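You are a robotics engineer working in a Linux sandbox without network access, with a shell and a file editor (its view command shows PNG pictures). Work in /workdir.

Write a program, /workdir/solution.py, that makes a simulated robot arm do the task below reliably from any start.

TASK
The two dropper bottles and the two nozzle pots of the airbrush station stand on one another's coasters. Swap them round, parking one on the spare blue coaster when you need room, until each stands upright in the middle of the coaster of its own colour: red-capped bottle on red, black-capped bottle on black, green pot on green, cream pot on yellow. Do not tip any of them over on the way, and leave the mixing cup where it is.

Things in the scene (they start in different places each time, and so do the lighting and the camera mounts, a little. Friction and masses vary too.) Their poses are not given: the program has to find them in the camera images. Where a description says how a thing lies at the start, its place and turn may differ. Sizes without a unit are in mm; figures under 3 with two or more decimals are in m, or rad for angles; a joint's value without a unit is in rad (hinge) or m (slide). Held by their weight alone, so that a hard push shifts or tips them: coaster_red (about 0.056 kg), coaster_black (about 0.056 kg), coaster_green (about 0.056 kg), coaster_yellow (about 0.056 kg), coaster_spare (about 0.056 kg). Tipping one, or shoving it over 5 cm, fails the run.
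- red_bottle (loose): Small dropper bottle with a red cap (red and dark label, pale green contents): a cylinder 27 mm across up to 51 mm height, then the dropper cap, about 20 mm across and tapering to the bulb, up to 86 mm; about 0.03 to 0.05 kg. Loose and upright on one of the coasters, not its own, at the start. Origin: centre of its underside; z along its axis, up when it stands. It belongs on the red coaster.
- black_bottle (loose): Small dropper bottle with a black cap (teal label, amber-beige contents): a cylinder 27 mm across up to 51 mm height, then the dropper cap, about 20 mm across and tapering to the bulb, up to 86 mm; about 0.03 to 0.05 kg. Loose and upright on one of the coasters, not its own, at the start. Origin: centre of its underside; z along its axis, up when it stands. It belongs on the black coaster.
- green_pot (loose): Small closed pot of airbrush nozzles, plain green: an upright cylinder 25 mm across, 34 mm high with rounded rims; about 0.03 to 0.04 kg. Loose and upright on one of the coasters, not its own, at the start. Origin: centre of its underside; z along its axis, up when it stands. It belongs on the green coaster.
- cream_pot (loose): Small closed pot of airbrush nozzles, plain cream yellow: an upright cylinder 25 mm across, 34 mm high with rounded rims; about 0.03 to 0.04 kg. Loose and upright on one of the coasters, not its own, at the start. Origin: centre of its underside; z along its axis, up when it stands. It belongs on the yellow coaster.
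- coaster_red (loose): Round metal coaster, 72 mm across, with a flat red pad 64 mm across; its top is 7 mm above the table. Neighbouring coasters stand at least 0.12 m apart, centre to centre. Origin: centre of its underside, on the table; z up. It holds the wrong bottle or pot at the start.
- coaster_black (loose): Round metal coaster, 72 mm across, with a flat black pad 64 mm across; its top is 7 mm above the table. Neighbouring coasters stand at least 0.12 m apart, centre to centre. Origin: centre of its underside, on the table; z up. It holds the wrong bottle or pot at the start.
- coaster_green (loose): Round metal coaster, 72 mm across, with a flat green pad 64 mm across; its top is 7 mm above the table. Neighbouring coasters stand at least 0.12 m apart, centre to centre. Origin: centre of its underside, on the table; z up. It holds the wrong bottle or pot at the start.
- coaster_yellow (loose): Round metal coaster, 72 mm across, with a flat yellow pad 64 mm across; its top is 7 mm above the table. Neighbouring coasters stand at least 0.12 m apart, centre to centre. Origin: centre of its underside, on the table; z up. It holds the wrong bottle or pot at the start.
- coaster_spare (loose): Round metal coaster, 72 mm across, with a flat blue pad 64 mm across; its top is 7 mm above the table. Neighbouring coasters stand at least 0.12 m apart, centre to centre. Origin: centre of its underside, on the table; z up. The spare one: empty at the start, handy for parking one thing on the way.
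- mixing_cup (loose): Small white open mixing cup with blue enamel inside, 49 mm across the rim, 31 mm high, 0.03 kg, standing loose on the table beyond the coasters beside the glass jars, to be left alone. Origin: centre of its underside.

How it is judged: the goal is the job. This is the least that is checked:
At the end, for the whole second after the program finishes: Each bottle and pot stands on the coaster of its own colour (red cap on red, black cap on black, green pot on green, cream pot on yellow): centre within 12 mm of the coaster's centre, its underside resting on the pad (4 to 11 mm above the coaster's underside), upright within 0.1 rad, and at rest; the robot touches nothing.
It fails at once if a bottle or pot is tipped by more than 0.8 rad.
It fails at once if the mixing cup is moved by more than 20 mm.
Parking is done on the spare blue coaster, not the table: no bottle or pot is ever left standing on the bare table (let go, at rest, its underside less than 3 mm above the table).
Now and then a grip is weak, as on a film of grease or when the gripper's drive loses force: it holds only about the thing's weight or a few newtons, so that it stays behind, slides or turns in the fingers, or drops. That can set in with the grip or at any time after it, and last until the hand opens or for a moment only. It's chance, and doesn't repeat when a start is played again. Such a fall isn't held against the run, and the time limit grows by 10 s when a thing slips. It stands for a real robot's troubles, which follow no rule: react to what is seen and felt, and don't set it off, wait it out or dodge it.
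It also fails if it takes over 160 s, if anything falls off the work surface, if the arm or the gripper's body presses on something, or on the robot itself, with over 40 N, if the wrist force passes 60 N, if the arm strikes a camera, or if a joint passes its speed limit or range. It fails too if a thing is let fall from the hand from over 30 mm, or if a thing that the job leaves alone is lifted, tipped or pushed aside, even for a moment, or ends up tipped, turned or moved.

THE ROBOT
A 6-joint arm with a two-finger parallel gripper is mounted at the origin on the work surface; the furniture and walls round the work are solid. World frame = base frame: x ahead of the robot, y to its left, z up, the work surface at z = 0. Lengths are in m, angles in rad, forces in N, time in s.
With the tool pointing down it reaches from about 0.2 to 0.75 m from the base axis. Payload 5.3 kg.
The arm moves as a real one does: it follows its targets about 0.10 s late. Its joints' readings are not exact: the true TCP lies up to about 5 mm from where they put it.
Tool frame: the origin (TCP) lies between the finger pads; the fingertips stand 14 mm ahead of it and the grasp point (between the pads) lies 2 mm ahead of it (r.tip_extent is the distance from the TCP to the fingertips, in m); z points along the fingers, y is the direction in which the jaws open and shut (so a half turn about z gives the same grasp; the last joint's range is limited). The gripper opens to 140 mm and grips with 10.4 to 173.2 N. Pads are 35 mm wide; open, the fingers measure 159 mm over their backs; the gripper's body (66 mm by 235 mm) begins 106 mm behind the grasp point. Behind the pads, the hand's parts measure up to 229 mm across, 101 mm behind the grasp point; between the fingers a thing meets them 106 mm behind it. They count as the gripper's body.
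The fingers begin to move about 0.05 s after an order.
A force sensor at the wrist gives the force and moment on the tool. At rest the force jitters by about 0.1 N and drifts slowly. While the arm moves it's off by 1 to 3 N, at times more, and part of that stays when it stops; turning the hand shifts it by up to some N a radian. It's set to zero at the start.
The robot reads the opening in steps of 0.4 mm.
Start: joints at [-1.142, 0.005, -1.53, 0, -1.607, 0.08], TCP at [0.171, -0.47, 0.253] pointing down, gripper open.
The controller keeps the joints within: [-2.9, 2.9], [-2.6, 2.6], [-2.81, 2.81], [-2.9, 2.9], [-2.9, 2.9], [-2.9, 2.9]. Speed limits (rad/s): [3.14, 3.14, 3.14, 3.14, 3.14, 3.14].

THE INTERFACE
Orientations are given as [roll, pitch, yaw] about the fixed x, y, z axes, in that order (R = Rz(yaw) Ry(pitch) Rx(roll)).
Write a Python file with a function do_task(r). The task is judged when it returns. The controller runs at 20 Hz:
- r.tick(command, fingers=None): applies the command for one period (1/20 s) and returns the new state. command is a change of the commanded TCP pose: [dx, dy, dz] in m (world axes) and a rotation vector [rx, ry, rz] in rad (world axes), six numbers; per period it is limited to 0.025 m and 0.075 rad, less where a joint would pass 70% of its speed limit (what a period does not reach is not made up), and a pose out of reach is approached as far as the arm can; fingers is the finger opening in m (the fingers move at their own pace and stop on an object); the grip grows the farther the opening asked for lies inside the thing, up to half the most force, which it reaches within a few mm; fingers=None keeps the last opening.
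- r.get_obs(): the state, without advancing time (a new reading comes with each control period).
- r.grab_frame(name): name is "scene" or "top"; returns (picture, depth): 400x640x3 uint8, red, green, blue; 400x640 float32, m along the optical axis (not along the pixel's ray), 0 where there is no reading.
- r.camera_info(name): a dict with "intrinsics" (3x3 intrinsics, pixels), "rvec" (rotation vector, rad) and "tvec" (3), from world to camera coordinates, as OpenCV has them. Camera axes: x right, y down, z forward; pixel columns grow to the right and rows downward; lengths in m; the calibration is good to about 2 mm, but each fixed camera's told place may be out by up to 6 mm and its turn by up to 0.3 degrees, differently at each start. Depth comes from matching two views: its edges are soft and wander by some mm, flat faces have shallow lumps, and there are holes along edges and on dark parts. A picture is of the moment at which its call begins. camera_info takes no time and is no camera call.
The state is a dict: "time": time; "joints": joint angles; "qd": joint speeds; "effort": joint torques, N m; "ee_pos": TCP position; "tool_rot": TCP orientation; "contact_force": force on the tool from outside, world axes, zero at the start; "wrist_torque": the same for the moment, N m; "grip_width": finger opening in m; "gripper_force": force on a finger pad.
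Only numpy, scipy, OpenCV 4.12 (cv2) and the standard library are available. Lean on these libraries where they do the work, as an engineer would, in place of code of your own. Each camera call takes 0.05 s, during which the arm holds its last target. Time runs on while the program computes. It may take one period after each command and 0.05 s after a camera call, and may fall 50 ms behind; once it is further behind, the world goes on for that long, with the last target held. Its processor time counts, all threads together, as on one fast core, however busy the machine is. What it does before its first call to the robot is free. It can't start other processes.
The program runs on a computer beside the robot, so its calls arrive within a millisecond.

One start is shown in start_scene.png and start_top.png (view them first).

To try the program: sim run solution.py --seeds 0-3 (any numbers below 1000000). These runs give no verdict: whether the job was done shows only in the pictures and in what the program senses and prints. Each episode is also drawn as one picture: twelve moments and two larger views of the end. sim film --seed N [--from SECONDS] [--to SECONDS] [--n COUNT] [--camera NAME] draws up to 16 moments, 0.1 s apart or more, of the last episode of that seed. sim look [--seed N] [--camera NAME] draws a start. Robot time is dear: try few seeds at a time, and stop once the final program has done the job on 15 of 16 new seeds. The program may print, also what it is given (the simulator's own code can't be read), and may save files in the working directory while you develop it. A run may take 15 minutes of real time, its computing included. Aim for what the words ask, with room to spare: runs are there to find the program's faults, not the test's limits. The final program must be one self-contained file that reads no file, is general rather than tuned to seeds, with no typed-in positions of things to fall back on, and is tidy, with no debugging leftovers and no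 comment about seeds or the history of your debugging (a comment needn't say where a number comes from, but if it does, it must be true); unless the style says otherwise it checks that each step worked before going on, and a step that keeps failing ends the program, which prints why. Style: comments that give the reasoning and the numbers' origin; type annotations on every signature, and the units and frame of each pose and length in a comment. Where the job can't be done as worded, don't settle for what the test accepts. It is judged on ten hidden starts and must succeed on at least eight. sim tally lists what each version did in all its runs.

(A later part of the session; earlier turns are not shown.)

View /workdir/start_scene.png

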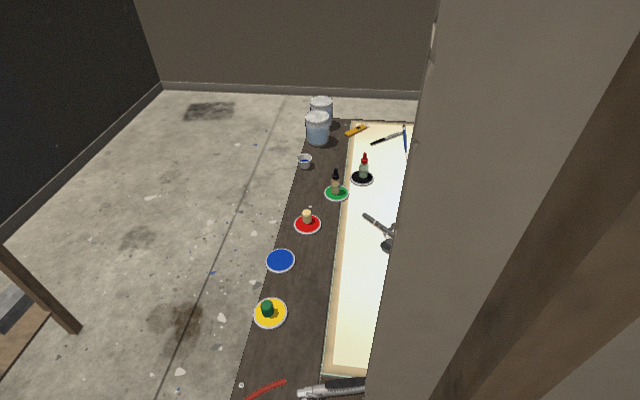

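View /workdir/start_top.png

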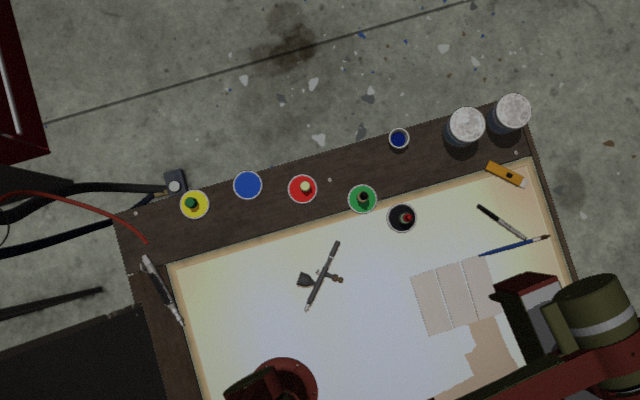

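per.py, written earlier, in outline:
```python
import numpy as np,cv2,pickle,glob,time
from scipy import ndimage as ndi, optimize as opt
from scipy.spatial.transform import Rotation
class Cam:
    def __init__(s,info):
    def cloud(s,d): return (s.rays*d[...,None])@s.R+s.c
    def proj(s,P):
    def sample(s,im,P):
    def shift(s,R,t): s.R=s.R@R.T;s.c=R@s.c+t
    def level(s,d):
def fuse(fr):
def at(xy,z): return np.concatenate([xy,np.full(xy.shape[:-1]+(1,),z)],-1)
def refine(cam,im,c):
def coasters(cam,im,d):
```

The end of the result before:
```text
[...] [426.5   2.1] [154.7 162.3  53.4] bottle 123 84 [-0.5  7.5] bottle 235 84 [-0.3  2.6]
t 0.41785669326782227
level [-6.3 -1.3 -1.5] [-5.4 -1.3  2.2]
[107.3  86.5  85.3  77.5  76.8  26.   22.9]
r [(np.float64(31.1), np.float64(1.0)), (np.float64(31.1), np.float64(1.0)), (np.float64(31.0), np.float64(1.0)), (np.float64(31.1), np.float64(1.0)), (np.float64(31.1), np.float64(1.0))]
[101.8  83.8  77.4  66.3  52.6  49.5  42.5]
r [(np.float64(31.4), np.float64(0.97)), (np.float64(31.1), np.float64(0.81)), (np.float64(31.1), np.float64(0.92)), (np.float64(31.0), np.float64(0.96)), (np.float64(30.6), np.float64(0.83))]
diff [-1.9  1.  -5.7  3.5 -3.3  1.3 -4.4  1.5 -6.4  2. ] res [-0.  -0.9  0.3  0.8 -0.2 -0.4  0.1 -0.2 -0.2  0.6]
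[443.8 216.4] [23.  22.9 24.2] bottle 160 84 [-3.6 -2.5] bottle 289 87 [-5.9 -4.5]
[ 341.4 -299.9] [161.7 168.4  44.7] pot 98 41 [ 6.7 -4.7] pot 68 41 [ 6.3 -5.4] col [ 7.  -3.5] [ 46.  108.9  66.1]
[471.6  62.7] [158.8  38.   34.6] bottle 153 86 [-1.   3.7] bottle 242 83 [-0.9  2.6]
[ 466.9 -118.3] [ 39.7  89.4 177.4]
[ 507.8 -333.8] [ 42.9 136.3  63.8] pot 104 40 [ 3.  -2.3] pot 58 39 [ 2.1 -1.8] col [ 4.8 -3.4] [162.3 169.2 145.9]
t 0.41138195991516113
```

```bash
cd /workdir; cat > v4.py <<'E'
from per import *
log,shots,si,ti=pickle.load(open('data/e1.pkl','rb'))
S=Cam(si);T=Cam(ti);im,d=fuse([shots[0][1]]);S.level(d);im2,d2=fuse([shots[0][2]]);T.level(d2)
A=[];B=[]
for s in (2,3,4,6):
    o,(im,dep),_=shots[s];R=Rotation.from_euler('xyz',o['tool_rot']).as_matrix()
    z,y=np.meshgrid(np.arange(-.26,.04,.0007),np.arange(-.15,.15,.0007),indexing='ij')
    x=np.where(z<-.1,-.033,-.0175)
    P=np.stack([x,y,z],-1)@R.T+o['ee_pos']
    I=np.clip(S.sample(im.astype(np.float32),P)*2,0,255).astype(np.uint8)[...,::-1]
    Q=(S.cloud(np.where(dep>0,dep,np.nan))-o['ee_pos'])@R
    X=S.sample(Q[...,0].astype(np.float32),P)
    J=cv2.applyColorMap(np.nan_to_num(np.clip((X-x)/.02*255+128,0,255)).astype(np.uint8),cv2.COLORMAP_TURBO);J[np.isnan(X)]=0
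    for M in(I,J):
        M=M
    I=I.copy()
    for M in(I,J):
        for yy in(-.1175,0,.1175): M[::6,int((yy+.15)/.0007)]=255
        for zz in(-.104,.014): M[int((zz+.26)/.0007),::6]=255
    A.append(I);B.append(J)
d=pickle.load(open(sorted(glob.glob('data/s*.pkl'))[1],'rb'));T=Cam(d['top_info']);im,dd=fuse(d['top']);T.level(dd)
Z=cv2.GaussianBlur(np.nan_to_num(T.cloud(dd)[...,2]),(0,0),1.5)
M=cv2.applyColorMap(np.clip(Z/.01*255+128,0,255).astype(np.uint8),cv2.COLORMAP_TURBO)
A=np.hstack(A);M=cv2.resize(M[80:400],(A.shape[1],800))
cv2.imwrite('o.png',np.vstack([A,np.hstack(B),M]))
E
python3 v4.py
```

View /workdir/o.png

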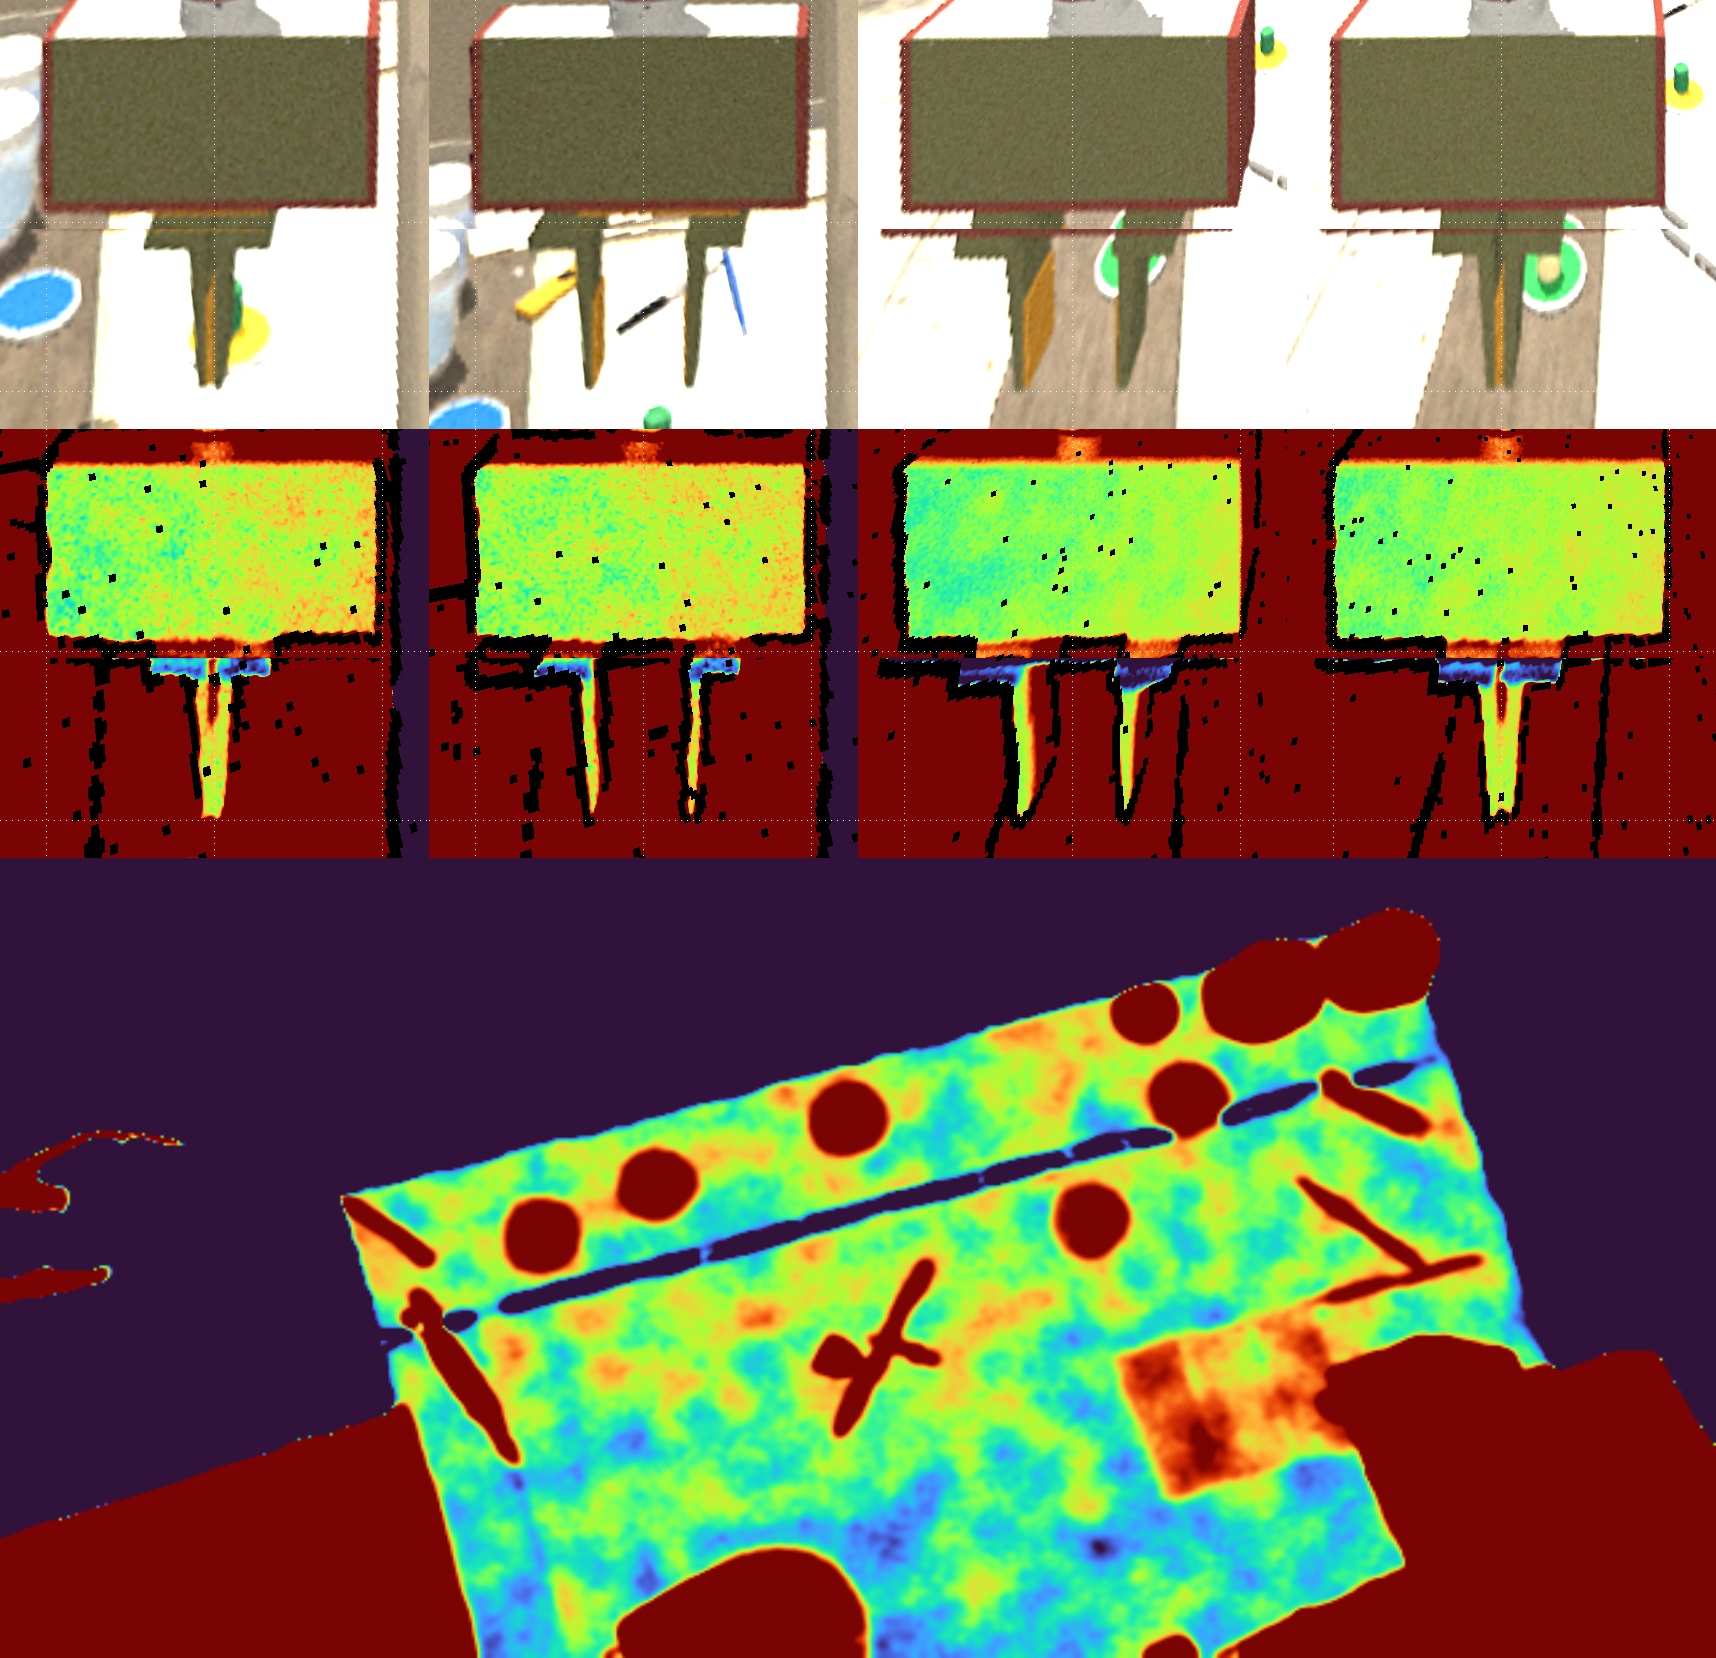

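```bash
cd /workdir; cat > solution.py <<'E'
"""Sort two dropper bottles and two nozzle pots onto the coasters of their own colours.

The program looks, makes one move, and looks again, so every move is checked, and a
thing that slipped is simply found where it now stands.

Lengths are in m, angles in rad, times in s, forces in N. Two frames are used:
  map frame  the world frame as the top camera has it, levelled on the table (z = 0);
  arm frame  the world frame as the joint readings have it.
They differ by up to some 15 mm, more than the job allows, so the difference is measured.
"""
from __future__ import annotations

from dataclasses import dataclass
from typing import Any, Callable

import cv2
import numpy as np
from scipy import ndimage, optimize, sparse
from scipy.sparse import csgraph
from scipy.spatial.transform import Rotation

Array = np.ndarray
State = dict[str, Any]

# From the task description.
PERIOD = 0.05
PAD_TOP = 0.007            # a coaster's top above the table
PAD_RADIUS = 0.032
COASTER_RADIUS = 0.036
FINGER_HALF_WIDTH = 0.0175
FINGER_THICKNESS = 0.012   # 9.5 mm at the pad, and the fingers thicken a little upwards

# A thing is held by the top OVERLAP of its cylinder: above its centre of mass, so that it
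# hangs upright even in a weak grip. It is carried a little more than that above the pads.
# If it slips, it thus leaves the fingers (which is felt) before it can drag on anything,
# and it has only 24 mm to fall.
OVERLAP = 0.013
CARRY_HEIGHT = PAD_TOP + OVERLAP + 0.004   # of the thing's underside, above the table
SQUEEZE = 0.003            # opening asked for inside the thing; still wider than a cap
OPENING = 0.050            # about 12 mm of play on each side of a thing
HOVER = 0.125              # TCP height at which the fingertips clear a bottle by 18 mm

# Peak speeds. By an energy balance about the edge of its base, a bottle tips if it lands
# at about 0.3 m/s sideways; it is carried at well under half of that.
FREE_SPEED, FREE_ACCEL = 0.45, 1.2
NEAR_SPEED, NEAR_ACCEL = 0.15, 0.6
CARRY_SPEED, CARRY_ACCEL = 0.12, 0.4
TOUCH_SPEED = 0.010
TURN_SPEED = 0.9           # rad/s
TOUCH_FORCE = 2.0          # well above the force sensor's error at a crawl

CENTRED = 0.005            # a thing farther than this from the middle is set down again
ACCEPTABLE = 0.008         # ... but no more than twice, if it is within this (12 mm allowed)
MAX_FAILURES = 4           # failed moves of one thing in a row that end the program
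LAST_START = 145.0         # a move takes up to some 15 s of the 160 s allowed
SLIP_BONUS = 10.0

# Ground plan of the arm's forward workspace: cell centres (x, y), map frame.
CELL = 0.005
GRID = np.stack(np.meshgrid(np.arange(0.15, 0.78, CELL), np.arange(-0.6, 0.6, CELL), indexing="ij"), -1)
ANGLES = np.linspace(0, 2 * np.pi, 72, endpoint=False)
CIRCLE = np.c_[np.cos(ANGLES), np.sin(ANGLES)]

# Nominal pad colours (red, green, blue); only their likeness to the seen ones matters.
PAD_COLOURS = {"red": (160, 30, 30), "black": (25, 25, 25), "green": (35, 120, 55),
               "yellow": (170, 155, 45), "blue": (30, 65, 140)}
SPARE = "blue"
OWN_COASTER = {"red bottle": "red", "black bottle": "black", "green pot": "green", "cream pot": "yellow"}


class Failure(Exception):
    """The job cannot go on; the message says why."""


class Slip(Exception):
    """The thing is not, or is no longer, in the fingers."""


@dataclass(frozen=True)
class Shape:
    """A solid of revolution; lengths in m, in its own frame (origin on the underside)."""
    diameter: float
    shoulder: float    # height at which the cylinder ends
    outline: Array     # (radius, height) points from the base's edge to the top


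POT = Shape(0.025, 0.034, np.array([[12.5, 0], [12.5, 31], [9.5, 34], [0, 34]]) / 1000)
BOTTLE = Shape(0.027, 0.051,
               np.array([[13.5, 0], [13.5, 48], [10, 53], [10, 66], [6, 70], [5, 84], [0, 86]]) / 1000)


@dataclass
class Thing:
    shape: Shape
    xy: Array          # its axis, m, map frame
    base: float        # height of its underside, m, map frame
    colour: Array      # red, green, blue of its cap or lid


def at_height(xy: Array, z: float) -> Array:
    """Points (..., 2) put at height z; m, any frame."""
    return np.concatenate([xy, np.full(xy.shape[:-1] + (1,), z)], -1)


def distance(a: Array, b: Array) -> Array:
    """Distance along the last axis; m, both in the same frame."""
    return np.linalg.norm(a - b, axis=-1)


# ---------------------------------------------------------------------------- seeing

class Camera:
    """A fixed camera whose pose is corrected into the map frame; keeps its latest view."""

    def __init__(self, robot: Any, name: str) -> None:
        self.robot, self.name = robot, name
        info = robot.camera_info(name)
        self.intrinsics = np.asarray(info["intrinsics"])
        self.rotation = cv2.Rodrigues(np.asarray(info["rvec"], float))[0]   # map -> camera
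        self.centre = -self.rotation.T @ np.asarray(info["tvec"])           # m, map frame
        self.picture = np.empty((0, 0, 3), np.float32)
        self.points = np.empty((0, 0, 3), np.float32)   # m, camera frame; NaN in holes

    def look(self, frames: int) -> None:
        """Take a new view, averaged over some frames to thin out noise and holes."""
        pictures, depths = map(np.array, zip(*(self.robot.grab_frame(self.name) for _ in range(frames))))
        readings = (depths > 0).sum(0)
        depth = np.where(2 * readings >= frames, depths.sum(0) / np.maximum(readings, 1), np.nan)
        rows, columns = np.indices(depth.shape)
        (fx, _, cx), (_, fy, cy) = self.intrinsics[:2]
        self.picture = pictures.mean(0, dtype=np.float32)
        self.points = np.dstack([(columns - cx) / fx * depth, (rows - cy) / fy * depth, depth])

    def cloud(self) -> Array:
        """The view's points (n, 3); m, map frame."""
        points = self.points[np.isfinite(self.points[..., 2])]
        return points @ self.rotation + self.centre

    def sample(self, image: Array, points: Array) -> Array:
        """The image's values where the points (a, b, 3; m, map frame) appear in it."""
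        pixels = (points - self.centre) @ (self.intrinsics @ self.rotation).T
        return cv2.remap(image, (pixels[..., :2] / pixels[..., 2:]).astype(np.float32), None, cv2.INTER_LINEAR)

    def colour(self, xy: Array, z: float, radius: float) -> Array:
        """Median colour on a level circle about (xy, z); m, map frame."""
        return np.median(self.sample(self.picture, at_height(xy + radius * CIRCLE[None], z))[0], axis=0)

    def correct(self, turn: Rotation, seen: Array, true: Array) -> None:
        """Turn the camera's pose and shift it so that the point `seen` goes to `true` (m, map frame)."""
        self.rotation = self.rotation @ turn.as_matrix().T
        self.centre = turn.apply(self.centre - seen) + true

    def level(self) -> None:
        """Correct height and tilt so that the table, the big plane near z = 0, lies at z = 0."""
        points = self.cloud()[::9]
        points = points[(np.abs(points[:, 2]) < 0.02) & (points[:, 0] > 0.2)
                        & (np.hypot(points[:, 0], points[:, 1]) < 0.75)]
        if len(points) < 300:
            raise Failure(f"the {self.name} camera does not see the table")
        middle = points[:, :2].mean(0)
        design = at_height(points[:, :2] - middle, 1.0)
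        slope_x, slope_y, height = optimize.least_squares(
            lambda plane: design @ plane - points[:, 2], np.zeros(3), loss="cauchy", f_scale=0.002).x
        self.correct(Rotation.from_rotvec([-slope_y, slope_x, 0]), at_height(middle, height), at_height(middle, 0.0))


def coaster_guesses(camera: Camera) -> Array:
    """Rough centres (n, 2; m, map frame) of what looks like a coaster, the likeliest first.

    Every pad is black or strongly coloured, so its weakest colour channel is dark, while
    the metal rim round it is bright in all three.
    """
    step = 0.002
    plan = np.stack(np.meshgrid(*(np.arange(low, high, step) for low, high in zip(GRID[0, 0], GRID[-1, -1])),
                                indexing="ij"), -1)
    points = at_height(plan, PAD_TOP)
    paleness = np.log(camera.sample(camera.picture.min(-1), points) + 20)
    heights = np.nan_to_num(camera.points @ camera.rotation[:, 2] + camera.centre[2]).astype(np.float32)
    on_table = (np.abs(camera.sample(heights, points) - PAD_TOP) < 0.012).astype(np.float32)
    radius = np.hypot(*np.mgrid[-20:21, -20:21]) * step
    rim = (radius > PAD_RADIUS + 0.0005) & (radius < COASTER_RADIUS - 0.0005)
    pad = (radius > PAD_RADIUS - 0.007) & (radius < PAD_RADIUS - 0.0015)
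    score = cv2.filter2D(paleness, -1, rim / rim.sum() - pad / pad.sum())
    score *= cv2.filter2D(on_table, -1, pad / pad.sum()) > 0.6
    peaks = (score == ndimage.maximum_filter(score, 41)) & (score > 0.1)
    return plan[peaks][np.argsort(-score[peaks])]


def fit_coaster(camera: Camera, guess: Array) -> Array | None:
    """Centre (m, map frame) of the pad's edge near a guess, or None if no pad is there."""
    paleness = camera.picture.min(-1)
    radii = np.arange(PAD_RADIUS - 0.007, PAD_RADIUS + 0.0065, 0.0005)
    centre = guess
    for _ in range(3):
        spokes = camera.sample(paleness, at_height(centre + CIRCLE[:, None] * radii[:, None], PAD_TOP))
        edge = centre + CIRCLE * radii[ndimage.gaussian_filter1d(spokes, 2, axis=1, order=1).argmax(1), None]
        fit = optimize.least_squares(lambda circle: distance(edge, circle[:2]) - circle[2],
                                     np.r_[centre, PAD_RADIUS], loss="cauchy", f_scale=0.0007)
        centre = fit.x[:2]
    is_pad = abs(fit.x[2] - PAD_RADIUS) < 0.003 and np.mean(np.abs(fit.fun) < 0.0015) > 0.6
    return centre if is_pad else None


def find_coasters(top: Camera) -> dict[str, Array]:
    """The five coasters' centres (m, map frame) by colour."""
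    fits = (fit_coaster(top, guess) for guess in coaster_guesses(top)[:8])
    centres = [centre for centre in fits if centre is not None][:len(PAD_COLOURS)]
    if len(centres) < len(PAD_COLOURS):
        raise Failure(f"only {len(centres)} of the coasters can be seen")
    # Colours are compared as logarithms less their mean, which takes out the brightness.
    seen = np.log([top.colour(centre, PAD_TOP, 0.027) + 20 for centre in centres])
    nominal = np.log(np.array(list(PAD_COLOURS.values())) + 20)
    seen, nominal = (colours - colours.mean(1, keepdims=True) for colours in (seen, nominal))
    order = optimize.linear_sum_assignment(distance(nominal[:, None], seen))[1]
    return {colour: centres[index] for colour, index in zip(PAD_COLOURS, order)}


def align(scene: Camera, centres: Array) -> None:
    """Bring the scene camera into the map frame by the coasters' centres (n, 2; m, map frame)."""
    guesses = coaster_guesses(scene)
    pairs = []
    for centre in centres:
        near = guesses[distance(guesses, centre) < 0.03]
        seen = fit_coaster(scene, near[0]) if len(near) else None
        if seen is not None:
            pairs.append((centre, seen))
    if len(pairs) < 2:
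        raise Failure("the scene camera sees too few coasters to be aligned with the top camera")
    true, seen = at_height(np.array(pairs), 0.0).swapaxes(0, 1)
    # The vertical is added to both sets, so that coasters in a straight row leave no tilt open.
    turn = Rotation.align_vectors(*(np.vstack([points - points.mean(0), [0, 0, 1]]) for points in (true, seen)))[0]
    scene.correct(turn, seen.mean(0), true.mean(0))


def cells(xy: Array) -> tuple[Array, Array]:
    """GRID indices of points (..., 2; m, map frame); those outside go to the border."""
    index = np.clip(np.round((xy - GRID[0, 0]) / CELL).astype(int), 0, np.array(GRID.shape[:2]) - 1)
    return index[..., 0], index[..., 1]


def height_map(cloud: Array) -> Array:
    """Mean height (m, map frame) of the points in each GRID cell; NaN off the table and in holes."""
    cloud = cloud[cloud[:, 2] > -0.015]
    index = np.ravel_multi_index(cells(cloud[:, :2]), GRID.shape[:2])
    count, total = (np.bincount(index, weights, GRID[..., 0].size) for weights in (None, cloud[:, 2]))
    return np.where(count > 0, total / np.maximum(count, 1), np.nan).reshape(GRID.shape[:2])


def gap_to(mask: Array) -> Array:
    """Distance (m) from each GRID cell to the nearest cell of the mask."""
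    return ndimage.distance_transform_edt(~mask) * CELL


def fit_axis(points: Array, shape: Shape, base: float) -> Array:
    """Axis (x, y) of the upright shape that best fits the points (n, 3); m, map frame."""
    starts, edges = shape.outline[:-1], np.diff(shape.outline, axis=0)

    def misfit(xy: Array) -> Array:
        offsets = np.c_[distance(points[:, :2], xy), points[:, 2] - base][:, None] - starts
        along = np.clip((offsets * edges).sum(-1) / (edges ** 2).sum(-1), 0, 1)
        return distance(offsets, along[..., None] * edges).min(1)

    return optimize.least_squares(misfit, points[:, :2].mean(0), loss="cauchy", f_scale=0.002).x


class Table:
    """What the cameras know of the table. The arm must be out of their way when they look."""

    RAISED = 0.018   # m: well above pads and depth noise, below even a pot on its side

    def __init__(self, robot: Any) -> None:
        self.top, self.scene = Camera(robot, "top"), Camera(robot, "scene")
        for camera in (self.top, self.scene):
            camera.look(4)
            camera.level()
        self.coasters = find_coasters(self.top)   # centres, m, map frame
        self.things: dict[str, Thing] = {}
        centres = np.array(list(self.coasters.values()))
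        align(self.scene, centres)

        # At the start all the things are on coasters; whatever else stands out is scenery.
        heights = height_map(self.top.cloud())
        elsewhere = distance(GRID[:, :, None], centres).min(-1) > COASTER_RADIUS + CELL
        surface = ndimage.binary_closing(np.isfinite(heights), iterations=3)
        self.edge_gap = gap_to(~ndimage.binary_fill_holes(surface))
        self.tall_gap = gap_to(self._without_specks(elsewhere & (heights > self.RAISED)))
        self.clutter_gap = gap_to(self._without_specks(elsewhere & (heights > 0.006)))

    @staticmethod
    def _without_specks(mask: Array) -> Array:
        """The mask less its patches of under four cells, which are stray depth readings."""
        labels = ndimage.label(mask, np.ones((3, 3)))[0]
        return mask & (np.bincount(labels.ravel())[labels] >= 4)

    def survey(self) -> None:
        """Find the coasters and the four things anew."""
        for _ in range(3):
            self.top.look(3)
            self.scene.look(2)
            self.coasters = find_coasters(self.top)
            found = self._standing_things()
            # Of two like things, the redder is the red bottle or the cream pot.
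            found.sort(key=lambda thing: (thing.colour[0] + 20) / (thing.colour[1] + 20))
            bottles, pots = ([thing for thing in found if thing.shape is shape] for shape in (BOTTLE, POT))
            if len(bottles) == len(pots) == 2:
                self.things = dict(zip(("black bottle", "red bottle", "green pot", "cream pot"), bottles + pots))
                return
        raise Failure(f"{len(bottles)} bottles and {len(pots)} pots are seen standing, not two of each")

    def _standing_things(self) -> list[Thing]:
        """Everything of a bottle's or a pot's height that is not scenery."""
        clouds = [camera.cloud() for camera in (self.top, self.scene)]
        raised = (height_map(clouds[0]) > self.RAISED) & (self.tall_gap > 2 * CELL) & (self.edge_gap > CELL)
        labels, count = ndimage.label(raised, np.ones((3, 3)))
        clouds = [cloud[(cloud[:, 2] > self.RAISED + 0.004) & (cloud[:, 2] < 0.11)] for cloud in clouds]
        things = []
        for label in range(1, count + 1):
            patch = GRID[labels == label]
            middle = patch.mean(0)
            above, aside = (cloud[distance(cloud[:, :2], middle) < 0.025] for cloud in clouds)
            if len(patch) < 10 or len(above) < 30:   # a pot covers some 20 cells and 90 pixels
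                continue
            base = PAD_TOP if self.coaster_under(middle) else 0.0
            height = np.percentile(above[:, 2], 90) - base
            if height < 0.030:   # on its side a thing is only 25 or 27 mm high
                continue
            shape = POT if height < 0.046 else BOTTLE
            # Each camera's depth edges wander in their own way, so the two fits are averaged.
            xy = np.mean([fit_axis(points, shape, base) for points in (above, aside) if len(points) >= 30], axis=0)
            colour = self.top.colour(xy, base + shape.outline[-1, 1] * 0.85, 0.003)
            things.append(Thing(shape, xy, base, colour))
        return things

    def coaster_under(self, xy: Array) -> str | None:
        """Colour of the coaster at xy (m, map frame), if there is one."""
        return next((colour for colour, centre in self.coasters.items()
                     if distance(xy, centre) < COASTER_RADIUS), None)

    def is_free(self, colour: str, mover: str) -> bool:
        """Whether no thing but the mover stands on or right beside that coaster."""
        return all(distance(thing.xy, self.coasters[colour]) > COASTER_RADIUS + 0.015
                   for name, thing in self.things.items() if name != mover)

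    def error(self, name: str) -> float:
        """Distance (m) of a thing from the middle of its own coaster."""
        return float(distance(self.things[name].xy, self.coasters[OWN_COASTER[name]]))

    def obstacle_gap(self, mover: str) -> Array:
        """Distance (m) from each GRID cell to whatever the fingers or the mover could hit."""
        return np.min([self.tall_gap] + [distance(GRID, thing.xy) - thing.shape.diameter / 2
                                         for name, thing in self.things.items() if name != mover], axis=0)


def find_fingers(scene: Camera, tcp: Array) -> Array | None:
    """Where (x, y; m, map frame) the shut fingers are, if seen; tcp in m, arm frame.

    Their narrow side must face the camera: its depth gives the range, its middle the bearing.
    """
    scene.look(2)
    toward = (scene.centre[:2] - tcp[:2]) / distance(scene.centre[:2], tcp[:2])
    axes = np.array([toward, [-toward[1], toward[0]]])
    points = scene.cloud() - tcp
    points = points[(points[:, 2] > 0.0) & (points[:, 2] < 0.04)]   # the pads' level
    points = points[:, :2] @ axes.T
    points = points[(np.abs(points) < 0.045).all(1)]
    if len(points) < 25:
        return None
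    # Soft depth edges trail away from the camera, so the side itself is the nearer points.
    side = points[np.abs(points[:, 0] - np.percentile(points[:, 0], 70)) < 0.004]
    return tcp[:2] + np.array([np.median(side[:, 0]) - FINGER_HALF_WIDTH, side[:, 1].mean()]) @ axes


# ---------------------------------------------------------------------------- planning

def next_move(table: Table, recentred: dict[str, int]) -> tuple[str, str] | None:
    """The thing to move and the coaster to put it on, or None when the job is done."""
    places = {name: table.coaster_under(thing.xy) for name, thing in table.things.items()}
    for name, place in places.items():
        if place is None:   # it has dropped; it comes off the table before anything else
            for colour in (OWN_COASTER[name], SPARE, *table.coasters):
                if table.is_free(colour, name):
                    return name, colour
    for name, place in places.items():
        limit = CENTRED if recentred[name] < 2 else ACCEPTABLE
        if place == OWN_COASTER[name] and table.error(name) > limit:
            return name, place
    misplaced = [name for name, place in places.items() if place != OWN_COASTER[name]]
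    if not misplaced:
        return None
    for name in misplaced:
        if table.is_free(OWN_COASTER[name], name):
            return name, OWN_COASTER[name]
    # All that are left block one another: park the one for which that is the least detour.
    spare = table.coasters[SPARE]
    name = min(misplaced, key=lambda name: distance(table.things[name].xy, spare)
               + distance(spare, table.coasters[OWN_COASTER[name]]) - table.error(name))
    if not table.is_free(SPARE, name):
        raise Failure("the spare coaster is needed but is not free")
    return name, SPARE


def plan_route(table: Table, name: str, colour: str) -> Array:
    """A low way (n, 2; m, map frame) to a coaster: round obstacles, over ground fit to land on."""
    start, goal = table.things[name].xy, table.coasters[colour]
    if distance(start, goal) < COASTER_RADIUS:
        return np.array([start, goal])
    hand_radius = np.hypot(BOTTLE.diameter / 2 + FINGER_THICKNESS, FINGER_HALF_WIDTH)
    room = table.obstacle_gap(name) - hand_radius
    rough_gap = np.min([table.clutter_gap] + [distance(GRID, centre) - COASTER_RADIUS
                                              for centre in table.coasters.values()
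                                              if min(distance(centre, start), distance(centre, goal)) > COASTER_RADIUS],
                       axis=0)
    # The arm keeps within the fan of bearings that the coasters span, where it has to work
    # anyway: farther round, its wrist would come near the furniture.
    fan = [np.arctan2(y, x) for x, y in (start, *table.coasters.values())]
    bearing = np.arctan2(GRID[..., 1], GRID[..., 0])
    outside = (bearing < min(fan) - 0.02) | (bearing > max(fan) + 0.02) | (np.hypot(*GRID.T).T < 0.28)
    cost = (1 + np.interp(room, [0, 0.012, 0.025], [500, 20, 0])
            + np.interp(rough_gap, [0.012, 0.025], [4, 0])
            + np.interp(table.edge_gap, [0.015, 0.035, 0.07], [100, 5, 0]) + 100 * outside).ravel()

    nodes = np.arange(cost.size).reshape(GRID.shape[:2])
    inner = nodes[2:-2, 2:-2].ravel()
    steps = [(0, 1), (1, 0), (1, 1), (1, -1), (1, 2), (2, 1), (1, -2), (2, -1)]
    tails = np.tile(inner, len(steps))
    heads = np.concatenate([inner + rows * nodes.shape[1] + columns for rows, columns in steps])
    lengths = np.repeat(np.hypot(*np.transpose(steps)), len(inner))
    graph = sparse.csr_matrix((lengths * (cost[tails] + cost[heads]), (tails, heads)), (cost.size, cost.size))
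    onward = csgraph.dijkstra(graph, directed=False, indices=nodes[cells(goal)], return_predecessors=True)[1]
    chain = [nodes[cells(start)]]
    while onward[chain[-1]] >= 0:
        chain.append(onward[chain[-1]])
    route = np.vstack([start, GRID.reshape(-1, 2)[chain[1:-1]], goal])

    # Round the corners; mirroring the route about its ends keeps those in place.
    padded = np.pad(route, ((8, 8), (0, 0)), "reflect", reflect_type="odd")
    route = ndimage.gaussian_filter1d(padded, 2, axis=0)[8:-8]
    if room[cells(route)].min() < 0:
        raise Failure(f"there is no clear way for the {name} to the {colour} coaster")
    return route


def plan_yaw(table: Table, name: str, route: Array) -> float:
    """The hand's yaw (rad, map frame) for a whole move along the route (n, 2; m, map frame).

    The open fingers need room at both ends. Beyond that the jaws should lie across the way,
    so that a thing that drops out is not swept over by a finger.
    """
    gap = table.obstacle_gap(name)
    steps = np.diff(route, axis=0)
    back = OPENING / 2 + FINGER_THICKNESS
    corners = np.array([(x, y) for x in (-FINGER_HALF_WIDTH, 0, FINGER_HALF_WIDTH) for y in (-back, back)])

    def cost(yaw: float) -> float:
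        axes = np.array([[np.cos(yaw), np.sin(yaw)], [np.sin(yaw), -np.cos(yaw)]])   # tool x and y
        room = gap[cells(route[[0, -1], None] + corners @ axes)].min()
        along_jaws = np.abs(steps @ axes[1]).sum() / (np.linalg.norm(steps, axis=1).sum() + 0.02)
        return 200 * max(0.0, 0.015 - room) + along_jaws + 0.1 * abs(yaw + np.pi / 2)

    # Joint 6 is about joint 1 less the yaw, which for these yaws keeps it inside +-2.9.
    return float(min(np.arange(-1.9, 0.41, 0.1), key=cost))


# ---------------------------------------------------------------------------- moving

class Arm:
    """Moves the hand, which always points down. Positions are of the TCP: m, arm frame."""

    def __init__(self, robot: Any) -> None:
        self.robot = robot
        self.state: State = robot.get_obs()
        self.target = np.array(self.state["ee_pos"], float)
        self.yaw = float(self.state["tool_rot"][2])
        self.home = self.target.copy(), self.yaw   # from here it hides nothing from the cameras
        self.watch: Callable[[State], None] | None = None   # called every period; may raise

    def step(self, position: Array, yaw: float, fingers: float | None = None) -> None:
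        """One control period toward a position (m, arm frame), yaw (rad) and opening (m)."""
        self.state = self.robot.tick(np.r_[position - self.target, 0, 0, yaw - self.yaw], fingers)
        self.target, self.yaw = position, yaw
        if self.watch:
            self.watch(self.state)

    def hold(self, duration: float, fingers: float | None = None) -> None:
        for _ in range(round(duration / PERIOD)):
            self.step(self.target, self.yaw, fingers)

    def move(self, waypoints: Array, speed: float, accel: float,
             yaw: float | None = None, fingers: float | None = None) -> None:
        """Go through the waypoints (n, 3; m, arm frame) with a trapezoid of speed; stop on a collision."""
        points = np.vstack([self.target, waypoints])
        along = np.r_[0, np.cumsum(distance(points[1:], points[:-1]))]
        first_yaw, turn = self.yaw, 0.0 if yaw is None else yaw - self.yaw
        cruise = max(along[-1] / speed, abs(turn) / TURN_SPEED, np.sqrt(along[-1] / accel), PERIOD)
        ramp = max(along[-1] / cruise / accel, 0.3 * (abs(turn) > 0.1), PERIOD)
        profile = np.convolve(*(np.ones(int(np.ceil(span / PERIOD))) for span in (cruise, ramp)))
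        for share in np.cumsum(profile) / profile.sum():
            position = np.array([np.interp(share * along[-1], along, axis) for axis in points.T])
            self.step(position, first_yaw + share * turn, fingers)
            if np.linalg.norm(self.state["contact_force"]) > 20:
                raise Failure("the hand has run into something")

    def settle(self) -> None:
        """Wait until the arm, which follows late, is at its target."""
        for _ in range(30):
            self.hold(PERIOD)
            if distance(self.state["ee_pos"], self.target) < 0.001 and np.abs(self.state["qd"]).max() < 0.03:
                return
        raise Failure(f"the arm does not reach {np.round(self.target, 3)}")

    def rise(self) -> None:
        """Straight up, clear of the things."""
        self.move(at_height(self.target[:2], max(HOVER, self.target[2])), 2 * NEAR_SPEED, FREE_ACCEL)

    def go_home(self) -> None:
        self.rise()
        self.move(self.home[0], FREE_SPEED, FREE_ACCEL, self.home[1])
        self.hold(0.15)

    def touch_down(self, lowest: float) -> float | None:
        """Creep down to a contact and return its height; None if none comes above `lowest` (m, arm frame)."""
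        forces = []
        for _ in range(4):
            self.hold(PERIOD)
            forces.append(self.state["contact_force"][2])
        while self.state["ee_pos"][2] > lowest and self.target[2] > lowest - 0.004:
            self.step(self.target - [0, 0, TOUCH_SPEED * PERIOD], self.yaw)
            if self.state["contact_force"][2] - np.mean(forces) > TOUCH_FORCE:
                height = float(self.state["ee_pos"][2])
                self.step(at_height(self.target[:2], height), self.yaw)   # take back the lag
                return height
        return None


class Handler:
    """Picks and places things, given in the map frame."""

    def __init__(self, robot: Any, arm: Arm, table: Table) -> None:
        self.arm, self.table = arm, table
        self.tip = float(robot.tip_extent)   # m from the TCP down to the fingertips
        self.to_arm = np.eye(2, 3)           # (x, y, 1) in the map frame -> (x, y) in the arm frame, m
        self.table_z = 0.0                   # m, arm frame

    def tcp(self, xy: Array, tips: float) -> Array:
        """TCP (m, arm frame) that puts the fingertips at xy and height `tips` (m, map frame)."""
        return at_height(at_height(xy, 1.0) @ self.to_arm.T, self.table_z + tips + self.tip)

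    def calibrate(self) -> None:
        """Show the shut fingers to the scene camera above each coaster, then feel for the spare pad."""
        arm, scene = self.arm, self.table.scene
        pairs = []
        for centre in sorted(self.table.coasters.values(), key=lambda centre: centre[1]):
            toward = scene.centre[:2] - centre
            arm.move(at_height(centre, HOVER), FREE_SPEED, FREE_ACCEL, np.arctan2(-toward[1], -toward[0]), 0.0)
            arm.settle()
            tcp = np.array(arm.state["ee_pos"])
            seen = find_fingers(scene, tcp)
            if seen is not None:
                pairs.append((seen, tcp[:2]))
        if len(pairs) < 3:
            raise Failure("the scene camera does not see the fingers")
        seen, told = np.array(pairs).swapaxes(0, 1).copy()
        self.to_arm = cv2.estimateAffinePartial2D(seen, told, ransacReprojThreshold=0.004)[0]
        print("cal", np.round((told - seen) * 1000, 1).tolist(), np.round((self.tcp(seen, 0)[:, :2] - told) * 1000, 1).tolist())
        if np.median(distance(self.tcp(seen, 0.0)[:, :2], told)) > 0.003:
            raise Failure("the sightings of the fingers disagree")

        # The arm's height may be out by 5 mm, so the pad is felt for over 8 mm either way.
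        spare = self.table.coasters[SPARE]
        arm.move(self.tcp(spare, HOVER - self.tip), FREE_SPEED, FREE_ACCEL)
        arm.move(self.tcp(spare, PAD_TOP + 0.008), NEAR_SPEED, NEAR_ACCEL)
        arm.settle()
        contact = arm.touch_down(PAD_TOP - 0.008 + self.tip)
        if contact is None:
            raise Failure("the fingertips do not meet the spare coaster")
        self.table_z = contact - self.tip - PAD_TOP
        print("table_z", self.table_z)
        arm.rise()

    def transfer(self, name: str, colour: str) -> None:
        """Put a thing in the middle of a coaster. Raises Slip, with the hand open, if it is lost."""
        arm, thing = self.arm, self.table.things[name]
        route = plan_route(self.table, name, colour)
        yaw = plan_yaw(self.table, name, route)
        tips = thing.shape.shoulder - OVERLAP   # fingertips above the thing's underside, m

        arm.move(self.tcp(thing.xy, HOVER - self.tip), FREE_SPEED, FREE_ACCEL, yaw, OPENING)
        arm.settle()
        arm.move(self.tcp(thing.xy, thing.base + tips), NEAR_SPEED, NEAR_ACCEL)
        arm.settle()
        try:
            self.grip(thing.shape)
            arm.move(self.tcp(thing.xy, CARRY_HEIGHT + tips), CARRY_SPEED / 2, CARRY_ACCEL)
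            arm.settle()
            arm.move(self.tcp(route, CARRY_HEIGHT + tips), CARRY_SPEED, CARRY_ACCEL)
            arm.settle()
            z = arm.touch_down(self.tcp(thing.xy, PAD_TOP + tips - 0.004)[2])
            print("  touch", z and round(1000 * (z - self.tcp(thing.xy, PAD_TOP + tips)[2]), 1))
        except Slip:
            arm.watch = None
            arm.hold(0.5, OPENING)
            raise
        arm.watch = None
        self.release(thing.shape)

    def grip(self, shape: Shape) -> None:
        """Close on a thing, slowly so as to centre it without rocking it, and watch the grip from then on."""
        arm = self.arm
        asked = shape.diameter - SQUEEZE
        for opening in np.linspace(OPENING, asked, 12):
            arm.hold(PERIOD, opening)
        arm.hold(0.3)

        def watch(state: State) -> None:
            if state["grip_width"] < asked + 0.001:
                raise Slip("the fingers are empty")

        arm.watch = watch
        watch(arm.state)

    def release(self, shape: Shape) -> None:
        """Open, slowly at first, and check that the fingers are off the thing."""
        for opening in (*np.linspace(shape.diameter, shape.diameter + 0.004, 3), *[OPENING] * 20):
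            self.arm.hold(PERIOD, opening)
            if self.arm.state["grip_width"] > OPENING - 0.003:
                return
        raise Failure("the fingers do not open")


def sort_things(robot: Any) -> None:
    arm = Arm(robot)
    table = Table(robot)
    table.survey()
    handler = Handler(robot, arm, table)
    handler.calibrate()

    failures = dict.fromkeys(OWN_COASTER, 0)
    recentred = dict.fromkeys(OWN_COASTER, 0)
    deadline = LAST_START
    while (move := next_move(table, recentred)) is not None:
        name, colour = move
        if arm.state["time"] > deadline:
            raise Failure(f"there is no time left to move the {name}")
        print(f"{arm.state['time']:5.1f} s: {name} to the {colour} coaster")
        recentred[name] += table.coaster_under(table.things[name].xy) == colour
        try:
            handler.transfer(name, colour)
        except Slip as slip:
            print(f"{arm.state['time']:5.1f} s: the {name} slipped: {slip}")
            deadline += SLIP_BONUS
        arm.go_home()
        table.survey()
        miss = distance(table.things[name].xy, table.coasters[colour])
        print("  miss", np.round(1000 * (table.things[name].xy - table.coasters[colour]), 1))
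        failures[name] = 0 if miss <= ACCEPTABLE else failures[name] + 1
        if failures[name] >= MAX_FAILURES:
            raise Failure(f"the {name} did not get to the {colour} coaster in {MAX_FAILURES} tries")
    print(f"{arm.state['time']:5.1f} s: done; off centre: "
          + ", ".join(f"{name} {1000 * table.error(name):.1f} mm" for name in OWN_COASTER))


def do_task(r: Any) -> None:
    try:
        sort_things(r)
    except Failure as failure:
        print(f"stopped: {failure}")
E
cat > off.py <<'E'
import pickle,glob,time,numpy as np,cv2,itertools
import solution as s
class R:
    def __init__(o,d): o.d=d;o.i=0
    def camera_info(o,n): return o.d[n+'_info']
    def grab_frame(o,n): o.i+=1;return o.d[n][o.i%4]
tiles=[]
for f in sorted(glob.glob('data/s*.pkl')):
    r=R(pickle.load(open(f,'rb')));t=time.process_time();T=s.Table(r);t1=time.process_time();T.survey();t2=time.process_time()
    print(round(t1-t,2),round(t2-t1,2),{n:(T.coaster_under(x.xy),x.colour.round().tolist()) for n,x in T.things.items()})
    G=np.stack(np.meshgrid(np.arange(.7,.2,-.00125),np.arange(.5,-.6,-.00125),indexing='ij'),-1)
    im=T.top.sample(T.top.picture,s.at_height(G,.007)).astype(np.uint8)
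    c=s.cells(G);im[T.clutter_gap[c]==0,2]=255;im[T.tall_gap[c]==0,0]=255;im[T.edge_gap[c]==0]//=3
    for n in T.things:
        for col in (s.OWN_COASTER[n],'blue'):
            t=time.process_time();rt=s.plan_route(T,n,col);y=s.plan_yaw(T,n,rt);t=time.process_time()-t
            px=np.c_[(.5-rt[:,1]),(.7-rt[:,0])]/.00125
            cv2.polylines(im,[px.astype(np.int32)],False,(255,0,255) if col=='blue' else (0,255,255),1)
            print(f'   {n} {col} yaw {y:.1f} len {s.distance(rt[1:],rt[:-1]).sum():.2f} gap {T.obstacle_gap(n)[s.cells(rt)].min():.3f} {t:.2f}s')
    tiles.append(im)
cv2.imwrite('o.png',np.vstack([np.hstack(tiles[i:i+2]) for i in(0,2,4)])[...,::-1])
E
python3 off.py
```

View /workdir/o.png

```text
1.21 0.89 {'black bottle': ('green', [15.0, 14.0, 15.0]), 'red bottle': ('black', [93.0, 17.0, 17.0]), 'green pot': ('yellow', [38.0, 87.0, 52.0]), 'cream pot': ('red', [172.0, 164.0, 114.0])}
Traceback (most recent call last):
  File "/workdir/off.py", line 16, in <module>
    t=time.process_time();rt=s.plan_route(T,n,col);y=s.plan_yaw(T,n,rt);t=time.process_time()-t
                             ~~~~~~~~~~~~^^^^^^^^^
  File "/workdir/solution.py", line 439, in plan_route
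    raise Failure(f"there is no clear way for the {name} to the {colour} coaster")
solution.Failure: there is no clear way for the black bottle to the black coaster
```

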